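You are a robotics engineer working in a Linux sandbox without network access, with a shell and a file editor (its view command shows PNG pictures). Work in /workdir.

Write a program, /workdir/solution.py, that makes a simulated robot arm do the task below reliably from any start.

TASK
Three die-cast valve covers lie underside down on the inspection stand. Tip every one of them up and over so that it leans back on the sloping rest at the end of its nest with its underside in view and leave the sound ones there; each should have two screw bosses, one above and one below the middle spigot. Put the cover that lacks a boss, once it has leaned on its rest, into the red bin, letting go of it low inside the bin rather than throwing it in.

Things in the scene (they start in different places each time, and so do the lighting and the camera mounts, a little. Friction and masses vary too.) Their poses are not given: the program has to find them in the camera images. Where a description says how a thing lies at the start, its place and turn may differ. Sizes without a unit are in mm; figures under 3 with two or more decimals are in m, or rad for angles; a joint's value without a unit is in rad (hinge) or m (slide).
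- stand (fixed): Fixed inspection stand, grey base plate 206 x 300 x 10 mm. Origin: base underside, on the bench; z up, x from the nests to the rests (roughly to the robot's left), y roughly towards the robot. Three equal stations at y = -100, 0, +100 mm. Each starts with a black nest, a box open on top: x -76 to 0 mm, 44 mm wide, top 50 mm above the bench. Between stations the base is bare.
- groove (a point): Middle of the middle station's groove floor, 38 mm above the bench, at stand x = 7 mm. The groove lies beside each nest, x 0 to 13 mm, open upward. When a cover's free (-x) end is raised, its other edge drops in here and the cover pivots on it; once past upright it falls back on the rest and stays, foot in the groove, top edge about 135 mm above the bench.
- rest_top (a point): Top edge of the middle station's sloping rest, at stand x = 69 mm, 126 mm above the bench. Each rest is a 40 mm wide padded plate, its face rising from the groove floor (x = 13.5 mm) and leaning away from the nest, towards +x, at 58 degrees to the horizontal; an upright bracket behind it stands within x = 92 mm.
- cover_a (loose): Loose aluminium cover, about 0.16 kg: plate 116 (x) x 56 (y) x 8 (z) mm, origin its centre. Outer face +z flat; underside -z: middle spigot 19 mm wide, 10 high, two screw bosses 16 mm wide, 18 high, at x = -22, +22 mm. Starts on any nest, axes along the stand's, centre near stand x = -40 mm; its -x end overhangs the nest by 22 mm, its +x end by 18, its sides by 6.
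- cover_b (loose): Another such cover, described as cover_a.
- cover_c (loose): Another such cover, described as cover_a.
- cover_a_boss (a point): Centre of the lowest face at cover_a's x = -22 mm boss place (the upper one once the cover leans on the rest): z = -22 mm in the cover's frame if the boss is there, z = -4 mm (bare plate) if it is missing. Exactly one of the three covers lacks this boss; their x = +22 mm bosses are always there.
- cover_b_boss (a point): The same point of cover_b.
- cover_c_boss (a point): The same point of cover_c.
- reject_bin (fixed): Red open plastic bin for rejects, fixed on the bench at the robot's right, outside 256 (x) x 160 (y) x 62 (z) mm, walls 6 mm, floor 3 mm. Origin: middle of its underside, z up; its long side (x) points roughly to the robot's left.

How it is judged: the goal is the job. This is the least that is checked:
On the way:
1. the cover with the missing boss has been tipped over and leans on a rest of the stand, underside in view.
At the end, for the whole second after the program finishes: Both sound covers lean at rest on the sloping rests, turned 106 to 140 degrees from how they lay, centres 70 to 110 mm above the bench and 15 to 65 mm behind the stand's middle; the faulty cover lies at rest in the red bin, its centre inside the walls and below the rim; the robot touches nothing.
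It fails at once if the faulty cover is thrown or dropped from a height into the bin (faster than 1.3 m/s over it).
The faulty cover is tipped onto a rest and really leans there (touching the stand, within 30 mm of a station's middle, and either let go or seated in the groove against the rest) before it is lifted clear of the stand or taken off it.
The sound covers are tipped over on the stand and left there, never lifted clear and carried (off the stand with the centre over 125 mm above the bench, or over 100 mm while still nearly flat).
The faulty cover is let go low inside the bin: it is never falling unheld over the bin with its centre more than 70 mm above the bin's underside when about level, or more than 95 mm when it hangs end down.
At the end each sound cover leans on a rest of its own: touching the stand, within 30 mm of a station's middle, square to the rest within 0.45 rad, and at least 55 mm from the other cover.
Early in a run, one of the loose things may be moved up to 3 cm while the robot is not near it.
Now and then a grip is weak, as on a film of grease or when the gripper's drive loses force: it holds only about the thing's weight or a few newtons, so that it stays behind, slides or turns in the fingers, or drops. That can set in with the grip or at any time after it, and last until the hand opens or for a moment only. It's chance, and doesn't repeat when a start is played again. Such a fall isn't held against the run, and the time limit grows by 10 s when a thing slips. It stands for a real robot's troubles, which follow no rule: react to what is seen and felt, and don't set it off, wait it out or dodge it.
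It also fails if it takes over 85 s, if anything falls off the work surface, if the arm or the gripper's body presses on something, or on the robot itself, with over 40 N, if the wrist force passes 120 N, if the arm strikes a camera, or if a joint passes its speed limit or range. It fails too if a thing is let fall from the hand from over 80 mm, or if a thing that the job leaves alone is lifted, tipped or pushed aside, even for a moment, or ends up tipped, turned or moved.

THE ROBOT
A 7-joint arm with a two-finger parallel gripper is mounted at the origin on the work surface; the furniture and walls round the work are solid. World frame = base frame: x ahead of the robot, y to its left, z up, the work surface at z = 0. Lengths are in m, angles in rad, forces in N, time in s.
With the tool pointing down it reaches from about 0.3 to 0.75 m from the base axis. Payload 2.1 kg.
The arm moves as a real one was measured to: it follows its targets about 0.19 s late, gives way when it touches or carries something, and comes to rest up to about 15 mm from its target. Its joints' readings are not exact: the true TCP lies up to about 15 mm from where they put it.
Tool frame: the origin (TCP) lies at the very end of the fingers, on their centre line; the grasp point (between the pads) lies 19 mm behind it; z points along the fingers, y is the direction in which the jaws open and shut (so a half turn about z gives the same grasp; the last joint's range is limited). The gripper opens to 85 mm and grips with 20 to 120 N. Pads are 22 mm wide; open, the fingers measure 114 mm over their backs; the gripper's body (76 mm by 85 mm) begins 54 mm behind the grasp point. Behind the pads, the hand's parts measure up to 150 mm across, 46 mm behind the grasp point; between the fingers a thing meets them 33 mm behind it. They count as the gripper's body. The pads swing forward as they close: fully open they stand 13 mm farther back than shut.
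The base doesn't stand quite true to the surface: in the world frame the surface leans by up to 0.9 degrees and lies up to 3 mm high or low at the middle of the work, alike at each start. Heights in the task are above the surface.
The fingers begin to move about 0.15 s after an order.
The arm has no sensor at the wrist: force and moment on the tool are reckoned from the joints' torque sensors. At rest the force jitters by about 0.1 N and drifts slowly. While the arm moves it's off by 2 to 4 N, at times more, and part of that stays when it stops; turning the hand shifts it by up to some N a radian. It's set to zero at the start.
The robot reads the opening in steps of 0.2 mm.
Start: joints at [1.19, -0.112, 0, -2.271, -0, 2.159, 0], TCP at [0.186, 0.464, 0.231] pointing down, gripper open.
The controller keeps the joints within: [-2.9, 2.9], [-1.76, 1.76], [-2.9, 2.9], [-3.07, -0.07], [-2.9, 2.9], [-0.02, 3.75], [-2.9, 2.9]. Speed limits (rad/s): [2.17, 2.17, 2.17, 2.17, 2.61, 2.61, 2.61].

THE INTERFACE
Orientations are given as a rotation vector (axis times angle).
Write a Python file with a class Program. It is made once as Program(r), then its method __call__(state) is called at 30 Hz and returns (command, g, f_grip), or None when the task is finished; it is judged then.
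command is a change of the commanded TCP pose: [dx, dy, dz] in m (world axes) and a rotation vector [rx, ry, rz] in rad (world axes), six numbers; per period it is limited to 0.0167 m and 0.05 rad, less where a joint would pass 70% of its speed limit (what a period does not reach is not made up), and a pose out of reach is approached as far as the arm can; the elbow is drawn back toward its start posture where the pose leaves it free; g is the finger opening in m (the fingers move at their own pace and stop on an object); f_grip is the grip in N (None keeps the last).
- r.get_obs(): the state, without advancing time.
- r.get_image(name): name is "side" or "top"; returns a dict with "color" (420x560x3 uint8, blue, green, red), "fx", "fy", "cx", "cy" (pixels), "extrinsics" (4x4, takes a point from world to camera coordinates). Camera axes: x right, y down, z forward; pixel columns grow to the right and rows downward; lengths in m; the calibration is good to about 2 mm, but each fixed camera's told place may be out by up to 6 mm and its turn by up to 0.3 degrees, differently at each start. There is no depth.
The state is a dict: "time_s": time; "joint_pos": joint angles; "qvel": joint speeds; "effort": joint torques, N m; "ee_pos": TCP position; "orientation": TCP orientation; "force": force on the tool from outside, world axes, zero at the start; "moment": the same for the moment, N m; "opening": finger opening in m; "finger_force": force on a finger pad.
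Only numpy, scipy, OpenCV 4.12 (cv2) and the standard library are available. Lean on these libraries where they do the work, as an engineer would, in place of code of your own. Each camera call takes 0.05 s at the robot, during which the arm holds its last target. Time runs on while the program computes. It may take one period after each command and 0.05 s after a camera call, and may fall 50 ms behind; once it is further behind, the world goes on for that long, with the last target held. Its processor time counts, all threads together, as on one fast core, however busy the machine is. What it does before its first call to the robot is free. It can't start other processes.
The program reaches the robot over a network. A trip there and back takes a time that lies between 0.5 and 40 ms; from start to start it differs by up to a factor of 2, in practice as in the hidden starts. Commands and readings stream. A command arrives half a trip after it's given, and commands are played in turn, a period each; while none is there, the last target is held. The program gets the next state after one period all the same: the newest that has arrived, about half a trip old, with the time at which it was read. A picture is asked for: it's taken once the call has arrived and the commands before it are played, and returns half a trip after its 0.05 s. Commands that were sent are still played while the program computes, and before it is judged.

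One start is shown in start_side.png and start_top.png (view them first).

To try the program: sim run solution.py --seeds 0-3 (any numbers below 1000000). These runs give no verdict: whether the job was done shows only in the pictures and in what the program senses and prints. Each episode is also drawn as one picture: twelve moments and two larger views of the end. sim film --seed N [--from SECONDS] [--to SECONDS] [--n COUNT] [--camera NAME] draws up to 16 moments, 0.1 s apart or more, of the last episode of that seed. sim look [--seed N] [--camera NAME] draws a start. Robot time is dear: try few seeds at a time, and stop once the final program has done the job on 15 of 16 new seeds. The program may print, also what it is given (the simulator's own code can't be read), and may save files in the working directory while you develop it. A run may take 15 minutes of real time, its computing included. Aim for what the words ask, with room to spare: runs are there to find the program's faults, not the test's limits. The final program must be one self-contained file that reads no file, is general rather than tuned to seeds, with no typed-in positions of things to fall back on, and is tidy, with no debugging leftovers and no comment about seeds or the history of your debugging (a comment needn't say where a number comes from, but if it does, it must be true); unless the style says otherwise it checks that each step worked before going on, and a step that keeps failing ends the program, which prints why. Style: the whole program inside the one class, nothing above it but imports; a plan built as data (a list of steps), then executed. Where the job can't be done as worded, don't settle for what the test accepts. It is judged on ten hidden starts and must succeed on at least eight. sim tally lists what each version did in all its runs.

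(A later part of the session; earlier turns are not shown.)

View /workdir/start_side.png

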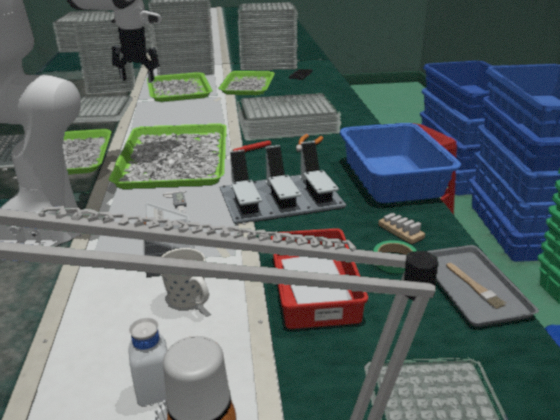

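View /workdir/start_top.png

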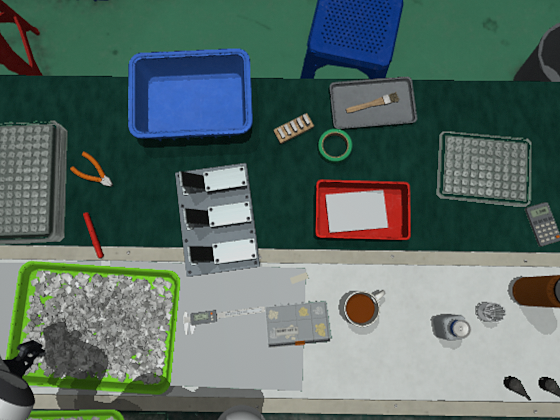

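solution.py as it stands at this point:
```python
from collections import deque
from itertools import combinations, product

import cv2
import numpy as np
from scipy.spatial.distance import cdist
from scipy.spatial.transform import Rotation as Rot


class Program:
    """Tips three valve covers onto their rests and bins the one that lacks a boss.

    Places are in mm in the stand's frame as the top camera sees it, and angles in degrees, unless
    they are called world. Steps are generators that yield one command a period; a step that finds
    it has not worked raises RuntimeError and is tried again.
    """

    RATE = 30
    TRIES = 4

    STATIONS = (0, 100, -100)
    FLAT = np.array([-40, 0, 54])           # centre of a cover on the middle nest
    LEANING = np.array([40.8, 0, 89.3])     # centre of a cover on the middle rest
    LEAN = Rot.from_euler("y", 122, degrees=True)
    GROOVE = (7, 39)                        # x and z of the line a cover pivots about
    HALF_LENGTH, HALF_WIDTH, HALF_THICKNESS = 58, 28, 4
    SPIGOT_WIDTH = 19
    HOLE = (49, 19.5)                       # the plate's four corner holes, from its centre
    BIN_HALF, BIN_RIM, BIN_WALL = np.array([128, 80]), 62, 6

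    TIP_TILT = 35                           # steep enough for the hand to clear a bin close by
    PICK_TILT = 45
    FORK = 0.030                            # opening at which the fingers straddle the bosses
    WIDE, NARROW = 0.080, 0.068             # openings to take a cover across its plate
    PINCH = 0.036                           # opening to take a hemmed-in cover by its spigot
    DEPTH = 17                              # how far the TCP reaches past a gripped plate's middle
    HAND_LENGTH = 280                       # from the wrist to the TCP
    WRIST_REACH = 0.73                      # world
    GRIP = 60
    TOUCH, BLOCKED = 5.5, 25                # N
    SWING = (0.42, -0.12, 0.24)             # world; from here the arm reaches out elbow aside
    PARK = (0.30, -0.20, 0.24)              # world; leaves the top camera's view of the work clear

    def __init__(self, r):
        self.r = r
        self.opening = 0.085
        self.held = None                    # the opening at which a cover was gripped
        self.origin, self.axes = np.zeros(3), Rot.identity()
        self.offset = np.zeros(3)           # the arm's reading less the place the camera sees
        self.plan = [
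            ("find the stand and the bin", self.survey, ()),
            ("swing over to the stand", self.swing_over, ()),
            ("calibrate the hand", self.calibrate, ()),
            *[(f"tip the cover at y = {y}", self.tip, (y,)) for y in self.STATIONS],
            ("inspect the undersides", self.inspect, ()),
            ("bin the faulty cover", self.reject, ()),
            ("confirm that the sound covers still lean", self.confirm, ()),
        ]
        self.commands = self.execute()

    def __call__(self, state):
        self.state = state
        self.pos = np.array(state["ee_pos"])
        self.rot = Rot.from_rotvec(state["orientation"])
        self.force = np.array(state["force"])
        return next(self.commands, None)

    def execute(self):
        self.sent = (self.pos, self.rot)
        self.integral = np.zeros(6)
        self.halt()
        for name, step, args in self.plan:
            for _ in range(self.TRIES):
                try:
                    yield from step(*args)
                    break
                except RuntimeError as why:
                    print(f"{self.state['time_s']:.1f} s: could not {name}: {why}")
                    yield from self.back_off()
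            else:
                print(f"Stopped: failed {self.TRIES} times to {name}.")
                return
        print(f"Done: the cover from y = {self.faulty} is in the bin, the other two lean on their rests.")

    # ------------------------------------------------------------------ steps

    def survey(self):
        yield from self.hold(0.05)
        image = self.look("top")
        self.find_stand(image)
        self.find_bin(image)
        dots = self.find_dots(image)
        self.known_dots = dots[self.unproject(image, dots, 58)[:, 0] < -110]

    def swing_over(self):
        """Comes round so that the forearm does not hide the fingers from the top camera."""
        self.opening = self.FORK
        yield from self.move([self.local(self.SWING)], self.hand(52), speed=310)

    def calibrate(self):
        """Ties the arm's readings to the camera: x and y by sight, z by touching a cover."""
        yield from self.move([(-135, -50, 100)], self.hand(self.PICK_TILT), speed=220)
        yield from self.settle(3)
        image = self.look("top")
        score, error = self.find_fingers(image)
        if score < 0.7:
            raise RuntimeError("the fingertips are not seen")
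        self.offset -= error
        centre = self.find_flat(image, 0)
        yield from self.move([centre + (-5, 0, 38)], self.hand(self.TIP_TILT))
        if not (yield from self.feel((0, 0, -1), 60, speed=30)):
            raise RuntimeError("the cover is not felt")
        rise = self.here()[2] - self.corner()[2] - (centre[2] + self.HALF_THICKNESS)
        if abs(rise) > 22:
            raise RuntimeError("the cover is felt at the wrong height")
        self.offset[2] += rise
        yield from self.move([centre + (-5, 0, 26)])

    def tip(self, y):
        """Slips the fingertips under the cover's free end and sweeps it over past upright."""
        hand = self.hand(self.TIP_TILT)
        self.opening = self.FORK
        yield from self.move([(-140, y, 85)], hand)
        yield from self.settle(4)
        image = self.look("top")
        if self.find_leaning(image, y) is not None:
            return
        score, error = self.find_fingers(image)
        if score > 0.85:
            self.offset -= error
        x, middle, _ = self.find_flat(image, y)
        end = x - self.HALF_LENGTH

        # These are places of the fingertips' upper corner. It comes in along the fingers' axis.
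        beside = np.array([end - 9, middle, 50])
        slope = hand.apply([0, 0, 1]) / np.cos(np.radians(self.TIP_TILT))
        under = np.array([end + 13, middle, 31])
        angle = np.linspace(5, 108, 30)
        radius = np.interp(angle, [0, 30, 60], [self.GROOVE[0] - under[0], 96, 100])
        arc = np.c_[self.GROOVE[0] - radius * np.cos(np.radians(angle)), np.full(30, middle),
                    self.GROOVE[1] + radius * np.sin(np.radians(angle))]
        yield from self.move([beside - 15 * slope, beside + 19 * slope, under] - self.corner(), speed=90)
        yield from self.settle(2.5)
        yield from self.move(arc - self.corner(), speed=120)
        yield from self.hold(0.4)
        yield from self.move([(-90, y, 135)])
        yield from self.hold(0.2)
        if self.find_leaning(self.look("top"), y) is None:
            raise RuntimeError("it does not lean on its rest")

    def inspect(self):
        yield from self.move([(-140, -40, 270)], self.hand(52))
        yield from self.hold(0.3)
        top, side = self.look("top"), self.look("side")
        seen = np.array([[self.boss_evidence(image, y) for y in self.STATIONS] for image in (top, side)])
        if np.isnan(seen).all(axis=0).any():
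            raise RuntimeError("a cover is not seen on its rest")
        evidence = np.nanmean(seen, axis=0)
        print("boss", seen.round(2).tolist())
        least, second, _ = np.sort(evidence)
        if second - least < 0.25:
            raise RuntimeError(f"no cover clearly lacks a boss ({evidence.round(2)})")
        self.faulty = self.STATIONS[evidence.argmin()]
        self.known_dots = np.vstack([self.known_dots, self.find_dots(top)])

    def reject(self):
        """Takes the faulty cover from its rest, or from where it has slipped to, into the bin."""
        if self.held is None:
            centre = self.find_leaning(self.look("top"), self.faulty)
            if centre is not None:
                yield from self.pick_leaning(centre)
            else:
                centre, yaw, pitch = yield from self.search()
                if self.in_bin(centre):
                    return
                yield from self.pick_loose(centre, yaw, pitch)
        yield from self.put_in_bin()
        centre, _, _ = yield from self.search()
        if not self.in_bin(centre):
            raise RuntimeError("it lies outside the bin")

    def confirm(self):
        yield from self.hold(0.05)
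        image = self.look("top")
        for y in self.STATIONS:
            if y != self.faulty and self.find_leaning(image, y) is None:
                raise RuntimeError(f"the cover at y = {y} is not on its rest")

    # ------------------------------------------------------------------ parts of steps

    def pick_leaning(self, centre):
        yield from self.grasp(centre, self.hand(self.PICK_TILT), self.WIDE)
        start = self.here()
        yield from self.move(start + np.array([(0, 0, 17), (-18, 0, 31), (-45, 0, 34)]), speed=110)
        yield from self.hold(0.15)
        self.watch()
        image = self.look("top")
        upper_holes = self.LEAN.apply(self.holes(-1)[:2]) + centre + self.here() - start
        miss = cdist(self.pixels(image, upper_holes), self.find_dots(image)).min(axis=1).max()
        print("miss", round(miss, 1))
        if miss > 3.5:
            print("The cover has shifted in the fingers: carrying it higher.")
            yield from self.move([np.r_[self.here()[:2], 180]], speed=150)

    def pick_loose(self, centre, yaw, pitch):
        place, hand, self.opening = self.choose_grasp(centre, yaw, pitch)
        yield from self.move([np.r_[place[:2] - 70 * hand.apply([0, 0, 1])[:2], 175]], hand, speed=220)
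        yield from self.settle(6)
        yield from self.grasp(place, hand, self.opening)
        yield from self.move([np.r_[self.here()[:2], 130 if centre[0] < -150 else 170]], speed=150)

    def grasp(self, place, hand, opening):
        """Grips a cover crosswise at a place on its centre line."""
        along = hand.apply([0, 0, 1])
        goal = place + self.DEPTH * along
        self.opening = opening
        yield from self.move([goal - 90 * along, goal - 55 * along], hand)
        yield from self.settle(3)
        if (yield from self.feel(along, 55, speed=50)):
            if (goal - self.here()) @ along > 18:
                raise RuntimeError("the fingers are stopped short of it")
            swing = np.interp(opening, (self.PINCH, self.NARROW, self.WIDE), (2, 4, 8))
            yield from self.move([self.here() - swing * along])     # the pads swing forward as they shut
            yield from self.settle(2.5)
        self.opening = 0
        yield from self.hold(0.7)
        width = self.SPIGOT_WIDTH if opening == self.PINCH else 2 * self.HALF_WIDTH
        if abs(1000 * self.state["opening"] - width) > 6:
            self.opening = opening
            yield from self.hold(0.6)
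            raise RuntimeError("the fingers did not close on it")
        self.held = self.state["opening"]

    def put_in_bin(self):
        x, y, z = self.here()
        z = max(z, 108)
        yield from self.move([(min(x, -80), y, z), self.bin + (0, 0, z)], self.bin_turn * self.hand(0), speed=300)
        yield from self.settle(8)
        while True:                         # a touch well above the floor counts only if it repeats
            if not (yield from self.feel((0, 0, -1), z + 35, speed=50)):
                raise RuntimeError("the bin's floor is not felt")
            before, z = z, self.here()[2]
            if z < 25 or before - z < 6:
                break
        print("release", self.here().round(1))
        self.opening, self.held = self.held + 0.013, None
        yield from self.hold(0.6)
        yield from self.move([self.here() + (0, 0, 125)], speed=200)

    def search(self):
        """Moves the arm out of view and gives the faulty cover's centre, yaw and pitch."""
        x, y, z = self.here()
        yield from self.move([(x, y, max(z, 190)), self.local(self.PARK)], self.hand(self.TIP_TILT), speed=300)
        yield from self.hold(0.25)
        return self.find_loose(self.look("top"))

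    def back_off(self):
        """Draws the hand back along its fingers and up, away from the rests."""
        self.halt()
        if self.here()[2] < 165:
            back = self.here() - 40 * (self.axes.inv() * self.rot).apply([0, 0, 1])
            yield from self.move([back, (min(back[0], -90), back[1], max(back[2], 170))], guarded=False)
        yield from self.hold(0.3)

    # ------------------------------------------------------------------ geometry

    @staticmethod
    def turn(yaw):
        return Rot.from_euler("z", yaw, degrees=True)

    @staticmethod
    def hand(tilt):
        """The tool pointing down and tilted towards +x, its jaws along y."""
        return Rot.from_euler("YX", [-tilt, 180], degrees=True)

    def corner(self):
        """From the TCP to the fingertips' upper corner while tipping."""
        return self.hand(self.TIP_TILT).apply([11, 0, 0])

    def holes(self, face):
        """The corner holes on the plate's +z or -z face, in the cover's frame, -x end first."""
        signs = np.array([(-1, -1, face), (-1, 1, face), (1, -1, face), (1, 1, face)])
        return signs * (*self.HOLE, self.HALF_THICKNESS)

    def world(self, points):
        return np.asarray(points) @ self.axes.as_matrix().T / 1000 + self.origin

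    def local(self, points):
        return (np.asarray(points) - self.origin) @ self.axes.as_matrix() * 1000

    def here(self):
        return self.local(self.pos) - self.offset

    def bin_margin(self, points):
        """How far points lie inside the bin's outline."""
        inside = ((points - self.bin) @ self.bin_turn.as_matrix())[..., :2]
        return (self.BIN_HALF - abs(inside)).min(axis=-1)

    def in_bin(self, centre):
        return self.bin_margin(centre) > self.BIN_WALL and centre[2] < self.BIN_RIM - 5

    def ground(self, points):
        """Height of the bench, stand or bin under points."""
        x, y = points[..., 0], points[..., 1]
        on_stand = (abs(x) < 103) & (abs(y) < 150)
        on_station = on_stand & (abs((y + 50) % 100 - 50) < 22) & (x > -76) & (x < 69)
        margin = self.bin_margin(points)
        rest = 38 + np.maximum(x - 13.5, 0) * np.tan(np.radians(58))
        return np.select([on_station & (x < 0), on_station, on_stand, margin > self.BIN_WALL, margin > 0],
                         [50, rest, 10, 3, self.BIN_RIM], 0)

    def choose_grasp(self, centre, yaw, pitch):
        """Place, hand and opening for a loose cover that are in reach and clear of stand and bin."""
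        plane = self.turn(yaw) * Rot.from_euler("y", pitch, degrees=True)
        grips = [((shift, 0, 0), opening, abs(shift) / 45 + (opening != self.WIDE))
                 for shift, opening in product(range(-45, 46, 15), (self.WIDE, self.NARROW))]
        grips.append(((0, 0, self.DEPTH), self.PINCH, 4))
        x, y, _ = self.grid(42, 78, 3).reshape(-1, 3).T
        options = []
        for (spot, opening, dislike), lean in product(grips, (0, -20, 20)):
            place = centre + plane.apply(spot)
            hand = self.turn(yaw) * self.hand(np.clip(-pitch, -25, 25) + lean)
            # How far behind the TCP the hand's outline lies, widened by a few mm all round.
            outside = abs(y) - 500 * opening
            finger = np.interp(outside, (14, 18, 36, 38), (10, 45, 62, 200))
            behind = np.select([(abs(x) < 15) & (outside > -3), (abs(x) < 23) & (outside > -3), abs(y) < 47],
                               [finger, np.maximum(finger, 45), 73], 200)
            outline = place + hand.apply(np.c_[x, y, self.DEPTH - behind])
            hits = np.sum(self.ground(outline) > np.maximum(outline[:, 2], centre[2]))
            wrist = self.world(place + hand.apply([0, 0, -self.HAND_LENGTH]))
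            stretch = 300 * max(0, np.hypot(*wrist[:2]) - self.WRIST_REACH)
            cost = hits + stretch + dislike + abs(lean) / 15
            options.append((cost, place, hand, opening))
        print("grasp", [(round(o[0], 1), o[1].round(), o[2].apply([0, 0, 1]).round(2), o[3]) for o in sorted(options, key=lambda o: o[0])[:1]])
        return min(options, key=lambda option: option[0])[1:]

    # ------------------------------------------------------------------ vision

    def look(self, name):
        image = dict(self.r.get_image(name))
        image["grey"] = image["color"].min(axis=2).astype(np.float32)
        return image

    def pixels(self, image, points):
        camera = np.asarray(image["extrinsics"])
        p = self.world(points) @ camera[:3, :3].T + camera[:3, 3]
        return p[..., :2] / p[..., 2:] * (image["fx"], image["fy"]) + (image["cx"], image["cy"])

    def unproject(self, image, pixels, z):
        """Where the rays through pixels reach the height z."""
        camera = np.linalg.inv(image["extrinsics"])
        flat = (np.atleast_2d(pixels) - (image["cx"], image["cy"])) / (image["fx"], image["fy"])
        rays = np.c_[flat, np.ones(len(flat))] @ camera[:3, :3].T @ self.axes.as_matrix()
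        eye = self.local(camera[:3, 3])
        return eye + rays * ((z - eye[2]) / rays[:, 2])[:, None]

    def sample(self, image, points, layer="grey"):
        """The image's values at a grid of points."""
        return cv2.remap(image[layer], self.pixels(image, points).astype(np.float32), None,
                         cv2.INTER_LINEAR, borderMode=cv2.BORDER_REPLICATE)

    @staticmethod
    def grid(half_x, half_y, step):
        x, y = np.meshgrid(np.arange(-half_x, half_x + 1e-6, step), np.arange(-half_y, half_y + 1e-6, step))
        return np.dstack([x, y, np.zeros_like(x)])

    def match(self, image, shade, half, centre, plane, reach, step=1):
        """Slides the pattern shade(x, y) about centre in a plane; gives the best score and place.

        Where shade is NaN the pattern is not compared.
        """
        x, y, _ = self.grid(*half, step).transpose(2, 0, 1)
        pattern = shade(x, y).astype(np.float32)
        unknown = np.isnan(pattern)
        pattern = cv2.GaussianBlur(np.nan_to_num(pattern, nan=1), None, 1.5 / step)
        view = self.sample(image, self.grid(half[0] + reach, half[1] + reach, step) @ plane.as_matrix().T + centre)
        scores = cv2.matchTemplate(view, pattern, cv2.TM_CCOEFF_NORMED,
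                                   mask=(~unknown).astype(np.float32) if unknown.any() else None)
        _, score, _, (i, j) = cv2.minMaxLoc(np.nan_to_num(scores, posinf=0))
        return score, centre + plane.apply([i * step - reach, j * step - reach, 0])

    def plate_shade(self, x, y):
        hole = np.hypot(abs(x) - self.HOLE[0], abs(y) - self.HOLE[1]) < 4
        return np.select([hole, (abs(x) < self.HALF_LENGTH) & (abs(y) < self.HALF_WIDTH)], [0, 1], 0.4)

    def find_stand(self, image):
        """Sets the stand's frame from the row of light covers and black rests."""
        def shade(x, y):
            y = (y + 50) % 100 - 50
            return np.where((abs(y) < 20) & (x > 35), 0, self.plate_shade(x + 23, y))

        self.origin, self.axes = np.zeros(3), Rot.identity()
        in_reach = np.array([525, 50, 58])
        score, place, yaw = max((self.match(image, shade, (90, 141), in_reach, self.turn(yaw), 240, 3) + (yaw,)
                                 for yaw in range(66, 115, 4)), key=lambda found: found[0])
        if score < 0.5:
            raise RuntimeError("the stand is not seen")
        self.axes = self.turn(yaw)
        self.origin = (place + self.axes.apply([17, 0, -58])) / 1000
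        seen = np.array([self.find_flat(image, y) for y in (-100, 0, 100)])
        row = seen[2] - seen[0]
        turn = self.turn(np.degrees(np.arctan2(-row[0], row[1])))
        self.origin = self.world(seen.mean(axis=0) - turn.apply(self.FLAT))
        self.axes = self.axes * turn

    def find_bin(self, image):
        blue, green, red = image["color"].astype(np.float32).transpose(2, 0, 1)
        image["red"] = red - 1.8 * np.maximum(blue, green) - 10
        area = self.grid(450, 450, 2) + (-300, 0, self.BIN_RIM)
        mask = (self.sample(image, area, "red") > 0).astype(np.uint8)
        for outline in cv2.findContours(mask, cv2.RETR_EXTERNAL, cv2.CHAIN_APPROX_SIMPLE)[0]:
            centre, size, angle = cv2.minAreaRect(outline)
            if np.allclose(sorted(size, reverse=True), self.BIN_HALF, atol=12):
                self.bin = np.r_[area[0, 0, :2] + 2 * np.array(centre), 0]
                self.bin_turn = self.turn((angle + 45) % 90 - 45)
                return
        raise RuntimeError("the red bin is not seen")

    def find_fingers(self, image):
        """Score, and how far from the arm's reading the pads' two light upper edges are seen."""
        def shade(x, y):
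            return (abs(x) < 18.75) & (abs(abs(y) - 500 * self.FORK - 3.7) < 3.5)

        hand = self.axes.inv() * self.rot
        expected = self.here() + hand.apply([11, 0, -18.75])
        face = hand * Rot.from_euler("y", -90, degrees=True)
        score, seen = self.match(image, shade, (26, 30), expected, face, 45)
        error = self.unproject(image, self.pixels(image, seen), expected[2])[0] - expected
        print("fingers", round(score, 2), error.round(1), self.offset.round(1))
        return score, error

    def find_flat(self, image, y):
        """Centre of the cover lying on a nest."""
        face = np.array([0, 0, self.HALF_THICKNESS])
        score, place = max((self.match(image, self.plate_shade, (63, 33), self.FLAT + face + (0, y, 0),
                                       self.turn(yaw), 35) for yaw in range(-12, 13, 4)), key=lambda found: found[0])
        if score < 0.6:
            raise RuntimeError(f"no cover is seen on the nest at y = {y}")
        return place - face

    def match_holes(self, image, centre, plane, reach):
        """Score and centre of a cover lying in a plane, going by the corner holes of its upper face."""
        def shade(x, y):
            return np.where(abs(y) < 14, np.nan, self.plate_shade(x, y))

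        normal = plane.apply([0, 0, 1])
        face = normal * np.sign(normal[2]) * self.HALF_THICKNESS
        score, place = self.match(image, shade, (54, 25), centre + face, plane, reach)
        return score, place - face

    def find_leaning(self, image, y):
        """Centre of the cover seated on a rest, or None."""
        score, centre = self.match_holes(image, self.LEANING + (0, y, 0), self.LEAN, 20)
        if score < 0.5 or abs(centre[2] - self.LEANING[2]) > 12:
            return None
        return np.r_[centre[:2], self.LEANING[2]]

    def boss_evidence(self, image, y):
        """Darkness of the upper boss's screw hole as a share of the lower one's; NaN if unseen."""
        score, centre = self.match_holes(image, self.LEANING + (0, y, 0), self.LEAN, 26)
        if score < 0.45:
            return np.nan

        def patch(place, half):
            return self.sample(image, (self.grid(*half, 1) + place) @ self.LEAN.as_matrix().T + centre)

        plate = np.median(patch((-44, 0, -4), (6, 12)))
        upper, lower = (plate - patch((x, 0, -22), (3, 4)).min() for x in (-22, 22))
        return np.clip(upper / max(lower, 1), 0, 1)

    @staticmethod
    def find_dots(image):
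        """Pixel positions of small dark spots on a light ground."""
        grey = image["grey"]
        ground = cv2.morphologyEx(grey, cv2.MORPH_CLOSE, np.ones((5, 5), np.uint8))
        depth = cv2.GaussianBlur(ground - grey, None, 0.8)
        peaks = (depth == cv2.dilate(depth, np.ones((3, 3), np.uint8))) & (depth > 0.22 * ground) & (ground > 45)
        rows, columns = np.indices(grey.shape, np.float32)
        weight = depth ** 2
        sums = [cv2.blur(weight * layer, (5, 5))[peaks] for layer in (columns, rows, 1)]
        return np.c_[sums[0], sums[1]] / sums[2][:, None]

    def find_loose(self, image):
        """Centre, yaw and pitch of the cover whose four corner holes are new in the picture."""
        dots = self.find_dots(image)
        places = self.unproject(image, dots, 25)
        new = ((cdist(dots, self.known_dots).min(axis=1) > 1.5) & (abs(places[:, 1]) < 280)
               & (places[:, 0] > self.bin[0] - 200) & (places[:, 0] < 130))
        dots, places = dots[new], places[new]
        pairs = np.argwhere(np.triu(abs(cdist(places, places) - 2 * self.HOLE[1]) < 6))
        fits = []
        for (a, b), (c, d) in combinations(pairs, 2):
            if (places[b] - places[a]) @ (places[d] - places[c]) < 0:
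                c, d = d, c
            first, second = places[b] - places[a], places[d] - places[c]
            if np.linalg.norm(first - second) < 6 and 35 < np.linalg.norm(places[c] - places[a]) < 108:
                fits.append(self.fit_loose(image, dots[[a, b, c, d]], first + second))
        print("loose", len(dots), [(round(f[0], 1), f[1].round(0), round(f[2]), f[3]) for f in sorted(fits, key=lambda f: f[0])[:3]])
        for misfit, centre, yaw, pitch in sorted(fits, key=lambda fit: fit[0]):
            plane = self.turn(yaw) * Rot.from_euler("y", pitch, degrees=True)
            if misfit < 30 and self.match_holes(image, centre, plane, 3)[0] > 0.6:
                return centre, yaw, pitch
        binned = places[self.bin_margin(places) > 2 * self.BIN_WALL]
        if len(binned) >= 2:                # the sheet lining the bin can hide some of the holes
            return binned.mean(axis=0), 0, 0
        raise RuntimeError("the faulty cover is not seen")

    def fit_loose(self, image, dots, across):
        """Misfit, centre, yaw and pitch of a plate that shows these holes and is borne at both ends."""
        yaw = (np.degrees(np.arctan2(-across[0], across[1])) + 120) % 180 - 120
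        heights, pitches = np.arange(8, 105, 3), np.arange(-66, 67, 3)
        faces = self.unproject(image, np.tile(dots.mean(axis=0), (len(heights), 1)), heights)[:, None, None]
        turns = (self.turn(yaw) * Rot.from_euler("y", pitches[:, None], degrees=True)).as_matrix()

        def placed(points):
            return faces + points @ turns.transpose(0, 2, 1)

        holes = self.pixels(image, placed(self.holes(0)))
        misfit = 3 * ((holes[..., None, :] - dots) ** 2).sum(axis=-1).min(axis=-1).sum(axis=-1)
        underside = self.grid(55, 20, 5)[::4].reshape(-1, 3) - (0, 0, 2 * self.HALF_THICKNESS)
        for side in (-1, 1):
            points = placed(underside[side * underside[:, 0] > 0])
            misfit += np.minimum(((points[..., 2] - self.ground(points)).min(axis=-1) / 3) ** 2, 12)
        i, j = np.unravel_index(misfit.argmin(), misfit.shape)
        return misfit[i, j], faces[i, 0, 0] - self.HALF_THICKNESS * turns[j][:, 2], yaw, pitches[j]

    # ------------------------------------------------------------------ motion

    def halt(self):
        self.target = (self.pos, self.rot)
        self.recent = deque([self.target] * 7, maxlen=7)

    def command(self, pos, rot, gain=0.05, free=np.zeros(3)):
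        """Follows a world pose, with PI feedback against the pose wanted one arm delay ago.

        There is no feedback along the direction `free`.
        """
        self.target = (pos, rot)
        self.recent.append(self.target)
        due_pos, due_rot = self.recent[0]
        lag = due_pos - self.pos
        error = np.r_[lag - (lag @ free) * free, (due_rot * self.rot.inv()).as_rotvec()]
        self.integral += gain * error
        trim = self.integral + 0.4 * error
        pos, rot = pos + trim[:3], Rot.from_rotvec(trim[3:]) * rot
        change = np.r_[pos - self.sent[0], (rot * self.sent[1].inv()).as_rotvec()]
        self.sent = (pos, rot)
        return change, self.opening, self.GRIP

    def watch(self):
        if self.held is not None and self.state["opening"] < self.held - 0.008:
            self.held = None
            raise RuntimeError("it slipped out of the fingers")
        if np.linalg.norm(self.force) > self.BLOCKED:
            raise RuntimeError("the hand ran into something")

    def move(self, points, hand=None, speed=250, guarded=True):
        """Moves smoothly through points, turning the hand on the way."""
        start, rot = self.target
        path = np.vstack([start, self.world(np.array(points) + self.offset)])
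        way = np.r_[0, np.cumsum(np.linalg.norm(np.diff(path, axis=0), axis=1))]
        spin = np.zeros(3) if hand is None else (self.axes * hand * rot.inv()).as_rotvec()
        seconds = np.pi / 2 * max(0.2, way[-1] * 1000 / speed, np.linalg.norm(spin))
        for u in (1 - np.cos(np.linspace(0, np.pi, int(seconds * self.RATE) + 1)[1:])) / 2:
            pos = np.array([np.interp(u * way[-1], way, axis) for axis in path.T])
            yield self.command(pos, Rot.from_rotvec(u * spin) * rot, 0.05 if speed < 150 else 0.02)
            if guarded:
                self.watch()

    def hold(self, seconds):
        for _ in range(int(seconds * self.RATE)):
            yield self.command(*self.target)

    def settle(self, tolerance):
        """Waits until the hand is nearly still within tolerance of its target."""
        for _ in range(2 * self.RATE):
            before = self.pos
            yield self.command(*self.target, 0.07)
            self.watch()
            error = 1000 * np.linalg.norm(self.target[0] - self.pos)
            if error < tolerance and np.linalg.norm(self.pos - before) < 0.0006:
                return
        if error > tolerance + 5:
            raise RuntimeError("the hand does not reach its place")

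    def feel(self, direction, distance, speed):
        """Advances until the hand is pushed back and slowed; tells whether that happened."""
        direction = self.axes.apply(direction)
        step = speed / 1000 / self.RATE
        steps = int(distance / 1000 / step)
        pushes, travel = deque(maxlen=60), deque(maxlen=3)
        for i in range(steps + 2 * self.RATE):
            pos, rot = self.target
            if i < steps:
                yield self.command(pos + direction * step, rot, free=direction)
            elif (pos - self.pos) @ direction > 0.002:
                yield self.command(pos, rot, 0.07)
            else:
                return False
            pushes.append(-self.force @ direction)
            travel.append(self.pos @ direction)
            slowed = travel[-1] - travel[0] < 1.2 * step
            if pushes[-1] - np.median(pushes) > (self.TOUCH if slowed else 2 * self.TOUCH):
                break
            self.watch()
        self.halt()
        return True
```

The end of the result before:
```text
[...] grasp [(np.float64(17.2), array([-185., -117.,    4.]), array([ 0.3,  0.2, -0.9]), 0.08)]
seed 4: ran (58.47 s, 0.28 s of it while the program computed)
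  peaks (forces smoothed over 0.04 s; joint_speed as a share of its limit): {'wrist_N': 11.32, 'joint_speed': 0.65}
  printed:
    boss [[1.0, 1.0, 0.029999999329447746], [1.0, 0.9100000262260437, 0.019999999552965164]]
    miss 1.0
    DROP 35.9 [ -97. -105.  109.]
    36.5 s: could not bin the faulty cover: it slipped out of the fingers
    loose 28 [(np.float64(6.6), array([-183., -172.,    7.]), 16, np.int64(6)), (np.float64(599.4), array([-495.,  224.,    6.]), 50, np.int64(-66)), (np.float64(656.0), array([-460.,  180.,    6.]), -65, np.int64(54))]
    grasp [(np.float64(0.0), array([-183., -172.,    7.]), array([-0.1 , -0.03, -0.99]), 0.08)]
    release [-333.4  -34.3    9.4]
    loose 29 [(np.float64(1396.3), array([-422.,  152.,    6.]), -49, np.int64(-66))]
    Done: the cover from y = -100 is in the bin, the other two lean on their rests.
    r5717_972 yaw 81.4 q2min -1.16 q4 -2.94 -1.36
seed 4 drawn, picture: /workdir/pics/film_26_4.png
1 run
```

```bash
cd /workdir; python3 - <<'E'
import re
s=open('solution.py').read()
def rep(a,b):
    global s
    assert s.count(a)==1,a
    s=s.replace(a,b)
def between(a,b,new):
    global s
    i=s.index(a);j=s.index(b,i) if b else len(s);s=s[:i]+new+s[j:]
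rep("    PINCH = 0.036                           # opening to take a hemmed-in cover by its spigot\n","")
rep("    SPIGOT_WIDTH = 19\n","")
rep("(self.PINCH, self.NARROW, self.WIDE), (2, 4, 8)","(self.NARROW, self.WIDE), (4, 8)")
rep('''        width = self.SPIGOT_WIDTH if opening == self.PINCH else 2 * self.HALF_WIDTH
        if abs(1000 * self.state["opening"] - width) > 6:''','''        if abs(1000 * self.state["opening"] - 2 * self.HALF_WIDTH) > 6:''')
rep("self.opening, self.held = self.held + 0.013, None","self.opening, self.held = self.NARROW, None")
between("        grips = [(","            hand = self.turn(yaw) * self.hand(np.clip(-pitch, -25, 25) + lean)",'''        x, y, _ = self.grid(42, 78, 3).reshape(-1, 3).T
        options = []
        for shift, lean, opening in product(range(-45, 46, 15), (0, -20, 20), (self.WIDE, self.NARROW)):
            place = centre + plane.apply([shift, 0, 0])
''')
rep("hits + stretch + dislike + abs(lean) / 15","hits + stretch + abs(shift) / 45 + abs(lean) / 15 + (opening != self.WIDE)")
rep("np.maximum(outline[:, 2], centre[2])","np.maximum(outline[:, 2], place[2])")
s=re.sub(r'^ *print\("(boss|miss|release|grasp|fingers|loose)".*\n','',s,flags=re.M)
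rep('''        x, middle, _ = self.find_flat(image, y)
''','''        x, middle, _ = self.find_flat(image, y)
        if np.hypot(x - self.FLAT[0], middle - y) > 6:
            print(f"The cover at y = {y} lies off its place, at ({x:.0f}, {middle:.0f}).")
''')
rep('''        self.known_dots = np.vstack(''','''        print(f"The cover at y = {self.faulty} lacks its upper boss.")
        self.known_dots = np.vstack(''')
rep("evidence.round(2)})","evidence.round(2)})")
open('solution.py','w').write(s)
E
cat solution.py; awk 'length>120' solution.py
```

```text
from collections import deque
from itertools import combinations, product

import cv2
import numpy as np
from scipy.spatial.distance import cdist
from scipy.spatial.transform import Rotation as Rot


class Program:
    """Tips three valve covers onto their rests and bins the one that lacks a boss.

    Places are in mm in the stand's frame as the top camera sees it, and angles in degrees, unless
    they are called world. Steps are generators that yield one command a period; a step that finds
    it has not worked raises RuntimeError and is tried again.
    """

    RATE = 30
    TRIES = 4

    STATIONS = (0, 100, -100)
    FLAT = np.array([-40, 0, 54])           # centre of a cover on the middle nest
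    LEANING = np.array([40.8, 0, 89.3])     # centre of a cover on the middle rest
    LEAN = Rot.from_euler("y", 122, degrees=True)
    GROOVE = (7, 39)                        # x and z of the line a cover pivots about
    HALF_LENGTH, HALF_WIDTH, HALF_THICKNESS = 58, 28, 4
    HOLE = (49, 19.5)                       # the plate's four corner holes, from its centre
    BIN_HALF, BIN_RIM, BIN_WALL = np.array([128, 80]), 62, 6

    TIP_TILT = 35                           # steep enough for the hand to clear a bin close by
    PICK_TILT = 45
    FORK = 0.030                            # opening at which the fingers straddle the bosses
    WIDE, NARROW = 0.080, 0.068             # openings to take a cover across its plate
    DEPTH = 17                              # how far the TCP reaches past a gripped plate's middle
    HAND_LENGTH = 280                       # from the wrist to the TCP
    WRIST_REACH = 0.73                      # world
    GRIP = 60
    TOUCH, BLOCKED = 5.5, 25                # N
    SWING = (0.42, -0.12, 0.24)             # world; from here the arm reaches out elbow aside
    PARK = (0.30, -0.20, 0.24)              # world; leaves the top camera's view of the work clear

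    def __init__(self, r):
        self.r = r
        self.opening = 0.085
        self.held = None                    # the opening at which a cover was gripped
        self.origin, self.axes = np.zeros(3), Rot.identity()
        self.offset = np.zeros(3)           # the arm's reading less the place the camera sees
        self.plan = [
            ("find the stand and the bin", self.survey, ()),
            ("swing over to the stand", self.swing_over, ()),
            ("calibrate the hand", self.calibrate, ()),
            *[(f"tip the cover at y = {y}", self.tip, (y,)) for y in self.STATIONS],
            ("inspect the undersides", self.inspect, ()),
            ("bin the faulty cover", self.reject, ()),
            ("confirm that the sound covers still lean", self.confirm, ()),
        ]
        self.commands = self.execute()

    def __call__(self, state):
        self.state = state
        self.pos = np.array(state["ee_pos"])
        self.rot = Rot.from_rotvec(state["orientation"])
        self.force = np.array(state["force"])
        return next(self.commands, None)

    def execute(self):
        self.sent = (self.pos, self.rot)
        self.integral = np.zeros(6)
        self.halt()
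        for name, step, args in self.plan:
            for _ in range(self.TRIES):
                try:
                    yield from step(*args)
                    break
                except RuntimeError as why:
                    print(f"{self.state['time_s']:.1f} s: could not {name}: {why}")
                    yield from self.back_off()
            else:
                print(f"Stopped: failed {self.TRIES} times to {name}.")
                return
        print(f"Done: the cover from y = {self.faulty} is in the bin, the other two lean on their rests.")

    # ------------------------------------------------------------------ steps

    def survey(self):
        yield from self.hold(0.05)
        image = self.look("top")
        self.find_stand(image)
        self.find_bin(image)
        dots = self.find_dots(image)
        self.known_dots = dots[self.unproject(image, dots, 58)[:, 0] < -110]

    def swing_over(self):
        """Comes round so that the forearm does not hide the fingers from the top camera."""
        self.opening = self.FORK
        yield from self.move([self.local(self.SWING)], self.hand(52), speed=310)

    def calibrate(self):
        """Ties the arm's readings to the camera: x and y by sight, z by touching a cover."""
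        yield from self.move([(-135, -50, 100)], self.hand(self.PICK_TILT), speed=220)
        yield from self.settle(3)
        image = self.look("top")
        score, error = self.find_fingers(image)
        if score < 0.7:
            raise RuntimeError("the fingertips are not seen")
        self.offset -= error
        centre = self.find_flat(image, 0)
        yield from self.move([centre + (-5, 0, 38)], self.hand(self.TIP_TILT))
        if not (yield from self.feel((0, 0, -1), 60, speed=30)):
            raise RuntimeError("the cover is not felt")
        rise = self.here()[2] - self.corner()[2] - (centre[2] + self.HALF_THICKNESS)
        if abs(rise) > 22:
            raise RuntimeError("the cover is felt at the wrong height")
        self.offset[2] += rise
        yield from self.move([centre + (-5, 0, 26)])

    def tip(self, y):
        """Slips the fingertips under the cover's free end and sweeps it over past upright."""
        hand = self.hand(self.TIP_TILT)
        self.opening = self.FORK
        yield from self.move([(-140, y, 85)], hand)
        yield from self.settle(4)
        image = self.look("top")
        if self.find_leaning(image, y) is not None:
            return
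        score, error = self.find_fingers(image)
        if score > 0.85:
            self.offset -= error
        x, middle, _ = self.find_flat(image, y)
        if np.hypot(x - self.FLAT[0], middle - y) > 6:
            print(f"The cover at y = {y} lies off its place, at ({x:.0f}, {middle:.0f}).")
        end = x - self.HALF_LENGTH

        # These are places of the fingertips' upper corner. It comes in along the fingers' axis.
        beside = np.array([end - 9, middle, 50])
        slope = hand.apply([0, 0, 1]) / np.cos(np.radians(self.TIP_TILT))
        under = np.array([end + 13, middle, 31])
        angle = np.linspace(5, 108, 30)
        radius = np.interp(angle, [0, 30, 60], [self.GROOVE[0] - under[0], 96, 100])
        arc = np.c_[self.GROOVE[0] - radius * np.cos(np.radians(angle)), np.full(30, middle),
                    self.GROOVE[1] + radius * np.sin(np.radians(angle))]
        yield from self.move([beside - 15 * slope, beside + 19 * slope, under] - self.corner(), speed=90)
        yield from self.settle(2.5)
        yield from self.move(arc - self.corner(), speed=120)
        yield from self.hold(0.4)
        yield from self.move([(-90, y, 135)])
        yield from self.hold(0.2)
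        if self.find_leaning(self.look("top"), y) is None:
            raise RuntimeError("it does not lean on its rest")

    def inspect(self):
        yield from self.move([(-140, -40, 270)], self.hand(52))
        yield from self.hold(0.3)
        top, side = self.look("top"), self.look("side")
        seen = np.array([[self.boss_evidence(image, y) for y in self.STATIONS] for image in (top, side)])
        if np.isnan(seen).all(axis=0).any():
            raise RuntimeError("a cover is not seen on its rest")
        evidence = np.nanmean(seen, axis=0)
        least, second, _ = np.sort(evidence)
        if second - least < 0.25:
            raise RuntimeError(f"no cover clearly lacks a boss ({evidence.round(2)})")
        self.faulty = self.STATIONS[evidence.argmin()]
        print(f"The cover at y = {self.faulty} lacks its upper boss.")
        self.known_dots = np.vstack([self.known_dots, self.find_dots(top)])

    def reject(self):
        """Takes the faulty cover from its rest, or from where it has slipped to, into the bin."""
        if self.held is None:
            centre = self.find_leaning(self.look("top"), self.faulty)
            if centre is not None:
                yield from self.pick_leaning(centre)
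            else:
                centre, yaw, pitch = yield from self.search()
                if self.in_bin(centre):
                    return
                yield from self.pick_loose(centre, yaw, pitch)
        yield from self.put_in_bin()
        centre, _, _ = yield from self.search()
        if not self.in_bin(centre):
            raise RuntimeError("it lies outside the bin")

    def confirm(self):
        yield from self.hold(0.05)
        image = self.look("top")
        for y in self.STATIONS:
            if y != self.faulty and self.find_leaning(image, y) is None:
                raise RuntimeError(f"the cover at y = {y} is not on its rest")

    # ------------------------------------------------------------------ parts of steps

    def pick_leaning(self, centre):
        yield from self.grasp(centre, self.hand(self.PICK_TILT), self.WIDE)
        start = self.here()
        yield from self.move(start + np.array([(0, 0, 17), (-18, 0, 31), (-45, 0, 34)]), speed=110)
        yield from self.hold(0.15)
        self.watch()
        image = self.look("top")
        upper_holes = self.LEAN.apply(self.holes(-1)[:2]) + centre + self.here() - start
        miss = cdist(self.pixels(image, upper_holes), self.find_dots(image)).min(axis=1).max()
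        if miss > 3.5:
            print("The cover has shifted in the fingers: carrying it higher.")
            yield from self.move([np.r_[self.here()[:2], 180]], speed=150)

    def pick_loose(self, centre, yaw, pitch):
        place, hand, self.opening = self.choose_grasp(centre, yaw, pitch)
        yield from self.move([np.r_[place[:2] - 70 * hand.apply([0, 0, 1])[:2], 175]], hand, speed=220)
        yield from self.settle(6)
        yield from self.grasp(place, hand, self.opening)
        yield from self.move([np.r_[self.here()[:2], 130 if centre[0] < -150 else 170]], speed=150)

    def grasp(self, place, hand, opening):
        """Grips a cover crosswise at a place on its centre line."""
        along = hand.apply([0, 0, 1])
        goal = place + self.DEPTH * along
        self.opening = opening
        yield from self.move([goal - 90 * along, goal - 55 * along], hand)
        yield from self.settle(3)
        if (yield from self.feel(along, 55, speed=50)):
            if (goal - self.here()) @ along > 18:
                raise RuntimeError("the fingers are stopped short of it")
            swing = np.interp(opening, (self.NARROW, self.WIDE), (4, 8))
            yield from self.move([self.here() - swing * along])     # the pads swing forward as they shut
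            yield from self.settle(2.5)
        self.opening = 0
        yield from self.hold(0.7)
        if abs(1000 * self.state["opening"] - 2 * self.HALF_WIDTH) > 6:
            self.opening = opening
            yield from self.hold(0.6)
            raise RuntimeError("the fingers did not close on it")
        self.held = self.state["opening"]

    def put_in_bin(self):
        x, y, z = self.here()
        z = max(z, 108)
        yield from self.move([(min(x, -80), y, z), self.bin + (0, 0, z)], self.bin_turn * self.hand(0), speed=300)
        yield from self.settle(8)
        while True:                         # a touch well above the floor counts only if it repeats
            if not (yield from self.feel((0, 0, -1), z + 35, speed=50)):
                raise RuntimeError("the bin's floor is not felt")
            before, z = z, self.here()[2]
            if z < 25 or before - z < 6:
                break
        self.opening, self.held = self.NARROW, None
        yield from self.hold(0.6)
        yield from self.move([self.here() + (0, 0, 125)], speed=200)

    def search(self):
        """Moves the arm out of view and gives the faulty cover's centre, yaw and pitch."""
        x, y, z = self.here()
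        yield from self.move([(x, y, max(z, 190)), self.local(self.PARK)], self.hand(self.TIP_TILT), speed=300)
        yield from self.hold(0.25)
        return self.find_loose(self.look("top"))

    def back_off(self):
        """Draws the hand back along its fingers and up, away from the rests."""
        self.halt()
        if self.here()[2] < 165:
            back = self.here() - 40 * (self.axes.inv() * self.rot).apply([0, 0, 1])
            yield from self.move([back, (min(back[0], -90), back[1], max(back[2], 170))], guarded=False)
        yield from self.hold(0.3)

    # ------------------------------------------------------------------ geometry

    @staticmethod
    def turn(yaw):
        return Rot.from_euler("z", yaw, degrees=True)

    @staticmethod
    def hand(tilt):
        """The tool pointing down and tilted towards +x, its jaws along y."""
        return Rot.from_euler("YX", [-tilt, 180], degrees=True)

    def corner(self):
        """From the TCP to the fingertips' upper corner while tipping."""
        return self.hand(self.TIP_TILT).apply([11, 0, 0])

    def holes(self, face):
        """The corner holes on the plate's +z or -z face, in the cover's frame, -x end first."""
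        signs = np.array([(-1, -1, face), (-1, 1, face), (1, -1, face), (1, 1, face)])
        return signs * (*self.HOLE, self.HALF_THICKNESS)

    def world(self, points):
        return np.asarray(points) @ self.axes.as_matrix().T / 1000 + self.origin

    def local(self, points):
        return (np.asarray(points) - self.origin) @ self.axes.as_matrix() * 1000

    def here(self):
        return self.local(self.pos) - self.offset

    def bin_margin(self, points):
        """How far points lie inside the bin's outline."""
        inside = ((points - self.bin) @ self.bin_turn.as_matrix())[..., :2]
        return (self.BIN_HALF - abs(inside)).min(axis=-1)

    def in_bin(self, centre):
        return self.bin_margin(centre) > self.BIN_WALL and centre[2] < self.BIN_RIM - 5

    def ground(self, points):
        """Height of the bench, stand or bin under points."""
        x, y = points[..., 0], points[..., 1]
        on_stand = (abs(x) < 103) & (abs(y) < 150)
        on_station = on_stand & (abs((y + 50) % 100 - 50) < 22) & (x > -76) & (x < 69)
        margin = self.bin_margin(points)
        rest = 38 + np.maximum(x - 13.5, 0) * np.tan(np.radians(58))
        return np.select([on_station & (x < 0), on_station, on_stand, margin > self.BIN_WALL, margin > 0],
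                         [50, rest, 10, 3, self.BIN_RIM], 0)

    def choose_grasp(self, centre, yaw, pitch):
        """Place, hand and opening for a loose cover that are in reach and clear of stand and bin."""
        plane = self.turn(yaw) * Rot.from_euler("y", pitch, degrees=True)
        x, y, _ = self.grid(42, 78, 3).reshape(-1, 3).T
        options = []
        for shift, lean, opening in product(range(-45, 46, 15), (0, -20, 20), (self.WIDE, self.NARROW)):
            place = centre + plane.apply([shift, 0, 0])
            hand = self.turn(yaw) * self.hand(np.clip(-pitch, -25, 25) + lean)
            # How far behind the TCP the hand's outline lies, widened by a few mm all round.
            outside = abs(y) - 500 * opening
            finger = np.interp(outside, (14, 18, 36, 38), (10, 45, 62, 200))
            behind = np.select([(abs(x) < 15) & (outside > -3), (abs(x) < 23) & (outside > -3), abs(y) < 47],
                               [finger, np.maximum(finger, 45), 73], 200)
            outline = place + hand.apply(np.c_[x, y, self.DEPTH - behind])
            hits = np.sum(self.ground(outline) > np.maximum(outline[:, 2], place[2]))
            wrist = self.world(place + hand.apply([0, 0, -self.HAND_LENGTH]))
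            stretch = 300 * max(0, np.hypot(*wrist[:2]) - self.WRIST_REACH)
            cost = hits + stretch + abs(shift) / 45 + abs(lean) / 15 + (opening != self.WIDE)
            options.append((cost, place, hand, opening))
        return min(options, key=lambda option: option[0])[1:]

    # ------------------------------------------------------------------ vision

    def look(self, name):
        image = dict(self.r.get_image(name))
        image["grey"] = image["color"].min(axis=2).astype(np.float32)
        return image

    def pixels(self, image, points):
        camera = np.asarray(image["extrinsics"])
        p = self.world(points) @ camera[:3, :3].T + camera[:3, 3]
        return p[..., :2] / p[..., 2:] * (image["fx"], image["fy"]) + (image["cx"], image["cy"])

    def unproject(self, image, pixels, z):
        """Where the rays through pixels reach the height z."""
        camera = np.linalg.inv(image["extrinsics"])
        flat = (np.atleast_2d(pixels) - (image["cx"], image["cy"])) / (image["fx"], image["fy"])
        rays = np.c_[flat, np.ones(len(flat))] @ camera[:3, :3].T @ self.axes.as_matrix()
        eye = self.local(camera[:3, 3])
        return eye + rays * ((z - eye[2]) / rays[:, 2])[:, None]

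    def sample(self, image, points, layer="grey"):
        """The image's values at a grid of points."""
        return cv2.remap(image[layer], self.pixels(image, points).astype(np.float32), None,
                         cv2.INTER_LINEAR, borderMode=cv2.BORDER_REPLICATE)

    @staticmethod
    def grid(half_x, half_y, step):
        x, y = np.meshgrid(np.arange(-half_x, half_x + 1e-6, step), np.arange(-half_y, half_y + 1e-6, step))
        return np.dstack([x, y, np.zeros_like(x)])

    def match(self, image, shade, half, centre, plane, reach, step=1):
        """Slides the pattern shade(x, y) about centre in a plane; gives the best score and place.

        Where shade is NaN the pattern is not compared.
        """
        x, y, _ = self.grid(*half, step).transpose(2, 0, 1)
        pattern = shade(x, y).astype(np.float32)
        unknown = np.isnan(pattern)
        pattern = cv2.GaussianBlur(np.nan_to_num(pattern, nan=1), None, 1.5 / step)
        view = self.sample(image, self.grid(half[0] + reach, half[1] + reach, step) @ plane.as_matrix().T + centre)
        scores = cv2.matchTemplate(view, pattern, cv2.TM_CCOEFF_NORMED,
                                   mask=(~unknown).astype(np.float32) if unknown.any() else None)
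        _, score, _, (i, j) = cv2.minMaxLoc(np.nan_to_num(scores, posinf=0))
        return score, centre + plane.apply([i * step - reach, j * step - reach, 0])

    def plate_shade(self, x, y):
        hole = np.hypot(abs(x) - self.HOLE[0], abs(y) - self.HOLE[1]) < 4
        return np.select([hole, (abs(x) < self.HALF_LENGTH) & (abs(y) < self.HALF_WIDTH)], [0, 1], 0.4)

    def find_stand(self, image):
        """Sets the stand's frame from the row of light covers and black rests."""
        def shade(x, y):
            y = (y + 50) % 100 - 50
            return np.where((abs(y) < 20) & (x > 35), 0, self.plate_shade(x + 23, y))

        self.origin, self.axes = np.zeros(3), Rot.identity()
        in_reach = np.array([525, 50, 58])
        score, place, yaw = max((self.match(image, shade, (90, 141), in_reach, self.turn(yaw), 240, 3) + (yaw,)
                                 for yaw in range(66, 115, 4)), key=lambda found: found[0])
        if score < 0.5:
            raise RuntimeError("the stand is not seen")
        self.axes = self.turn(yaw)
        self.origin = (place + self.axes.apply([17, 0, -58])) / 1000
        seen = np.array([self.find_flat(image, y) for y in (-100, 0, 100)])
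        row = seen[2] - seen[0]
        turn = self.turn(np.degrees(np.arctan2(-row[0], row[1])))
        self.origin = self.world(seen.mean(axis=0) - turn.apply(self.FLAT))
        self.axes = self.axes * turn

    def find_bin(self, image):
        blue, green, red = image["color"].astype(np.float32).transpose(2, 0, 1)
        image["red"] = red - 1.8 * np.maximum(blue, green) - 10
        area = self.grid(450, 450, 2) + (-300, 0, self.BIN_RIM)
        mask = (self.sample(image, area, "red") > 0).astype(np.uint8)
        for outline in cv2.findContours(mask, cv2.RETR_EXTERNAL, cv2.CHAIN_APPROX_SIMPLE)[0]:
            centre, size, angle = cv2.minAreaRect(outline)
            if np.allclose(sorted(size, reverse=True), self.BIN_HALF, atol=12):
                self.bin = np.r_[area[0, 0, :2] + 2 * np.array(centre), 0]
                self.bin_turn = self.turn((angle + 45) % 90 - 45)
                return
        raise RuntimeError("the red bin is not seen")

    def find_fingers(self, image):
        """Score, and how far from the arm's reading the pads' two light upper edges are seen."""
        def shade(x, y):
            return (abs(x) < 18.75) & (abs(abs(y) - 500 * self.FORK - 3.7) < 3.5)

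        hand = self.axes.inv() * self.rot
        expected = self.here() + hand.apply([11, 0, -18.75])
        face = hand * Rot.from_euler("y", -90, degrees=True)
        score, seen = self.match(image, shade, (26, 30), expected, face, 45)
        error = self.unproject(image, self.pixels(image, seen), expected[2])[0] - expected
        return score, error

    def find_flat(self, image, y):
        """Centre of the cover lying on a nest."""
        face = np.array([0, 0, self.HALF_THICKNESS])
        score, place = max((self.match(image, self.plate_shade, (63, 33), self.FLAT + face + (0, y, 0),
                                       self.turn(yaw), 35) for yaw in range(-12, 13, 4)), key=lambda found: found[0])
        if score < 0.6:
            raise RuntimeError(f"no cover is seen on the nest at y = {y}")
        return place - face

    def match_holes(self, image, centre, plane, reach):
        """Score and centre of a cover lying in a plane, going by the corner holes of its upper face."""
        def shade(x, y):
            return np.where(abs(y) < 14, np.nan, self.plate_shade(x, y))

        normal = plane.apply([0, 0, 1])
        face = normal * np.sign(normal[2]) * self.HALF_THICKNESS
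        score, place = self.match(image, shade, (54, 25), centre + face, plane, reach)
        return score, place - face

    def find_leaning(self, image, y):
        """Centre of the cover seated on a rest, or None."""
        score, centre = self.match_holes(image, self.LEANING + (0, y, 0), self.LEAN, 20)
        if score < 0.5 or abs(centre[2] - self.LEANING[2]) > 12:
            return None
        return np.r_[centre[:2], self.LEANING[2]]

    def boss_evidence(self, image, y):
        """Darkness of the upper boss's screw hole as a share of the lower one's; NaN if unseen."""
        score, centre = self.match_holes(image, self.LEANING + (0, y, 0), self.LEAN, 26)
        if score < 0.45:
            return np.nan

        def patch(place, half):
            return self.sample(image, (self.grid(*half, 1) + place) @ self.LEAN.as_matrix().T + centre)

        plate = np.median(patch((-44, 0, -4), (6, 12)))
        upper, lower = (plate - patch((x, 0, -22), (3, 4)).min() for x in (-22, 22))
        return np.clip(upper / max(lower, 1), 0, 1)

    @staticmethod
    def find_dots(image):
        """Pixel positions of small dark spots on a light ground."""
        grey = image["grey"]
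        ground = cv2.morphologyEx(grey, cv2.MORPH_CLOSE, np.ones((5, 5), np.uint8))
        depth = cv2.GaussianBlur(ground - grey, None, 0.8)
        peaks = (depth == cv2.dilate(depth, np.ones((3, 3), np.uint8))) & (depth > 0.22 * ground) & (ground > 45)
        rows, columns = np.indices(grey.shape, np.float32)
        weight = depth ** 2
        sums = [cv2.blur(weight * layer, (5, 5))[peaks] for layer in (columns, rows, 1)]
        return np.c_[sums[0], sums[1]] / sums[2][:, None]

    def find_loose(self, image):
        """Centre, yaw and pitch of the cover whose four corner holes are new in the picture."""
        dots = self.find_dots(image)
        places = self.unproject(image, dots, 25)
        new = ((cdist(dots, self.known_dots).min(axis=1) > 1.5) & (abs(places[:, 1]) < 280)
               & (places[:, 0] > self.bin[0] - 200) & (places[:, 0] < 130))
        dots, places = dots[new], places[new]
        pairs = np.argwhere(np.triu(abs(cdist(places, places) - 2 * self.HOLE[1]) < 6))
        fits = []
        for (a, b), (c, d) in combinations(pairs, 2):
            if (places[b] - places[a]) @ (places[d] - places[c]) < 0:
                c, d = d, c
            first, second = places[b] - places[a], places[d] - places[c]
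            if np.linalg.norm(first - second) < 6 and 35 < np.linalg.norm(places[c] - places[a]) < 108:
                fits.append(self.fit_loose(image, dots[[a, b, c, d]], first + second))
        for misfit, centre, yaw, pitch in sorted(fits, key=lambda fit: fit[0]):
            plane = self.turn(yaw) * Rot.from_euler("y", pitch, degrees=True)
            if misfit < 30 and self.match_holes(image, centre, plane, 3)[0] > 0.6:
                return centre, yaw, pitch
        binned = places[self.bin_margin(places) > 2 * self.BIN_WALL]
        if len(binned) >= 2:                # the sheet lining the bin can hide some of the holes
            return binned.mean(axis=0), 0, 0
        raise RuntimeError("the faulty cover is not seen")

    def fit_loose(self, image, dots, across):
        """Misfit, centre, yaw and pitch of a plate that shows these holes and is borne at both ends."""
        yaw = (np.degrees(np.arctan2(-across[0], across[1])) + 120) % 180 - 120
        heights, pitches = np.arange(8, 105, 3), np.arange(-66, 67, 3)
        faces = self.unproject(image, np.tile(dots.mean(axis=0), (len(heights), 1)), heights)[:, None, None]
        turns = (self.turn(yaw) * Rot.from_euler("y", pitches[:, None], degrees=True)).as_matrix()

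        def placed(points):
            return faces + points @ turns.transpose(0, 2, 1)

        holes = self.pixels(image, placed(self.holes(0)))
        misfit = 3 * ((holes[..., None, :] - dots) ** 2).sum(axis=-1).min(axis=-1).sum(axis=-1)
        underside = self.grid(55, 20, 5)[::4].reshape(-1, 3) - (0, 0, 2 * self.HALF_THICKNESS)
        for side in (-1, 1):
            points = placed(underside[side * underside[:, 0] > 0])
            misfit += np.minimum(((points[..., 2] - self.ground(points)).min(axis=-1) / 3) ** 2, 12)
        i, j = np.unravel_index(misfit.argmin(), misfit.shape)
        return misfit[i, j], faces[i, 0, 0] - self.HALF_THICKNESS * turns[j][:, 2], yaw, pitches[j]

    # ------------------------------------------------------------------ motion

    def halt(self):
        self.target = (self.pos, self.rot)
        self.recent = deque([self.target] * 7, maxlen=7)

    def command(self, pos, rot, gain=0.05, free=np.zeros(3)):
        """Follows a world pose, with PI feedback against the pose wanted one arm delay ago.

        There is no feedback along the direction `free`.
        """
        self.target = (pos, rot)
        self.recent.append(self.target)
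        due_pos, due_rot = self.recent[0]
        lag = due_pos - self.pos
        error = np.r_[lag - (lag @ free) * free, (due_rot * self.rot.inv()).as_rotvec()]
        self.integral += gain * error
        trim = self.integral + 0.4 * error
        pos, rot = pos + trim[:3], Rot.from_rotvec(trim[3:]) * rot
        change = np.r_[pos - self.sent[0], (rot * self.sent[1].inv()).as_rotvec()]
        self.sent = (pos, rot)
        return change, self.opening, self.GRIP

    def watch(self):
        if self.held is not None and self.state["opening"] < self.held - 0.008:
            self.held = None
            raise RuntimeError("it slipped out of the fingers")
        if np.linalg.norm(self.force) > self.BLOCKED:
            raise RuntimeError("the hand ran into something")

    def move(self, points, hand=None, speed=250, guarded=True):
        """Moves smoothly through points, turning the hand on the way."""
        start, rot = self.target
        path = np.vstack([start, self.world(np.array(points) + self.offset)])
        way = np.r_[0, np.cumsum(np.linalg.norm(np.diff(path, axis=0), axis=1))]
        spin = np.zeros(3) if hand is None else (self.axes * hand * rot.inv()).as_rotvec()
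        seconds = np.pi / 2 * max(0.2, way[-1] * 1000 / speed, np.linalg.norm(spin))
        for u in (1 - np.cos(np.linspace(0, np.pi, int(seconds * self.RATE) + 1)[1:])) / 2:
            pos = np.array([np.interp(u * way[-1], way, axis) for axis in path.T])
            yield self.command(pos, Rot.from_rotvec(u * spin) * rot, 0.05 if speed < 150 else 0.02)
            if guarded:
                self.watch()

    def hold(self, seconds):
        for _ in range(int(seconds * self.RATE)):
            yield self.command(*self.target)

    def settle(self, tolerance):
        """Waits until the hand is nearly still within tolerance of its target."""
        for _ in range(2 * self.RATE):
            before = self.pos
            yield self.command(*self.target, 0.07)
            self.watch()
            error = 1000 * np.linalg.norm(self.target[0] - self.pos)
            if error < tolerance and np.linalg.norm(self.pos - before) < 0.0006:
                return
        if error > tolerance + 5:
            raise RuntimeError("the hand does not reach its place")

    def feel(self, direction, distance, speed):
        """Advances until the hand is pushed back and slowed; tells whether that happened."""
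        direction = self.axes.apply(direction)
        step = speed / 1000 / self.RATE
        steps = int(distance / 1000 / step)
        pushes, travel = deque(maxlen=60), deque(maxlen=3)
        for i in range(steps + 2 * self.RATE):
            pos, rot = self.target
            if i < steps:
                yield self.command(pos + direction * step, rot, free=direction)
            elif (pos - self.pos) @ direction > 0.002:
                yield self.command(pos, rot, 0.07)
            else:
                return False
            pushes.append(-self.force @ direction)
            travel.append(self.pos @ direction)
            slowed = travel[-1] - travel[0] < 1.2 * step
            if pushes[-1] - np.median(pushes) > (self.TOUCH if slowed else 2 * self.TOUCH):
                break
            self.watch()
        self.halt()
        return True
```

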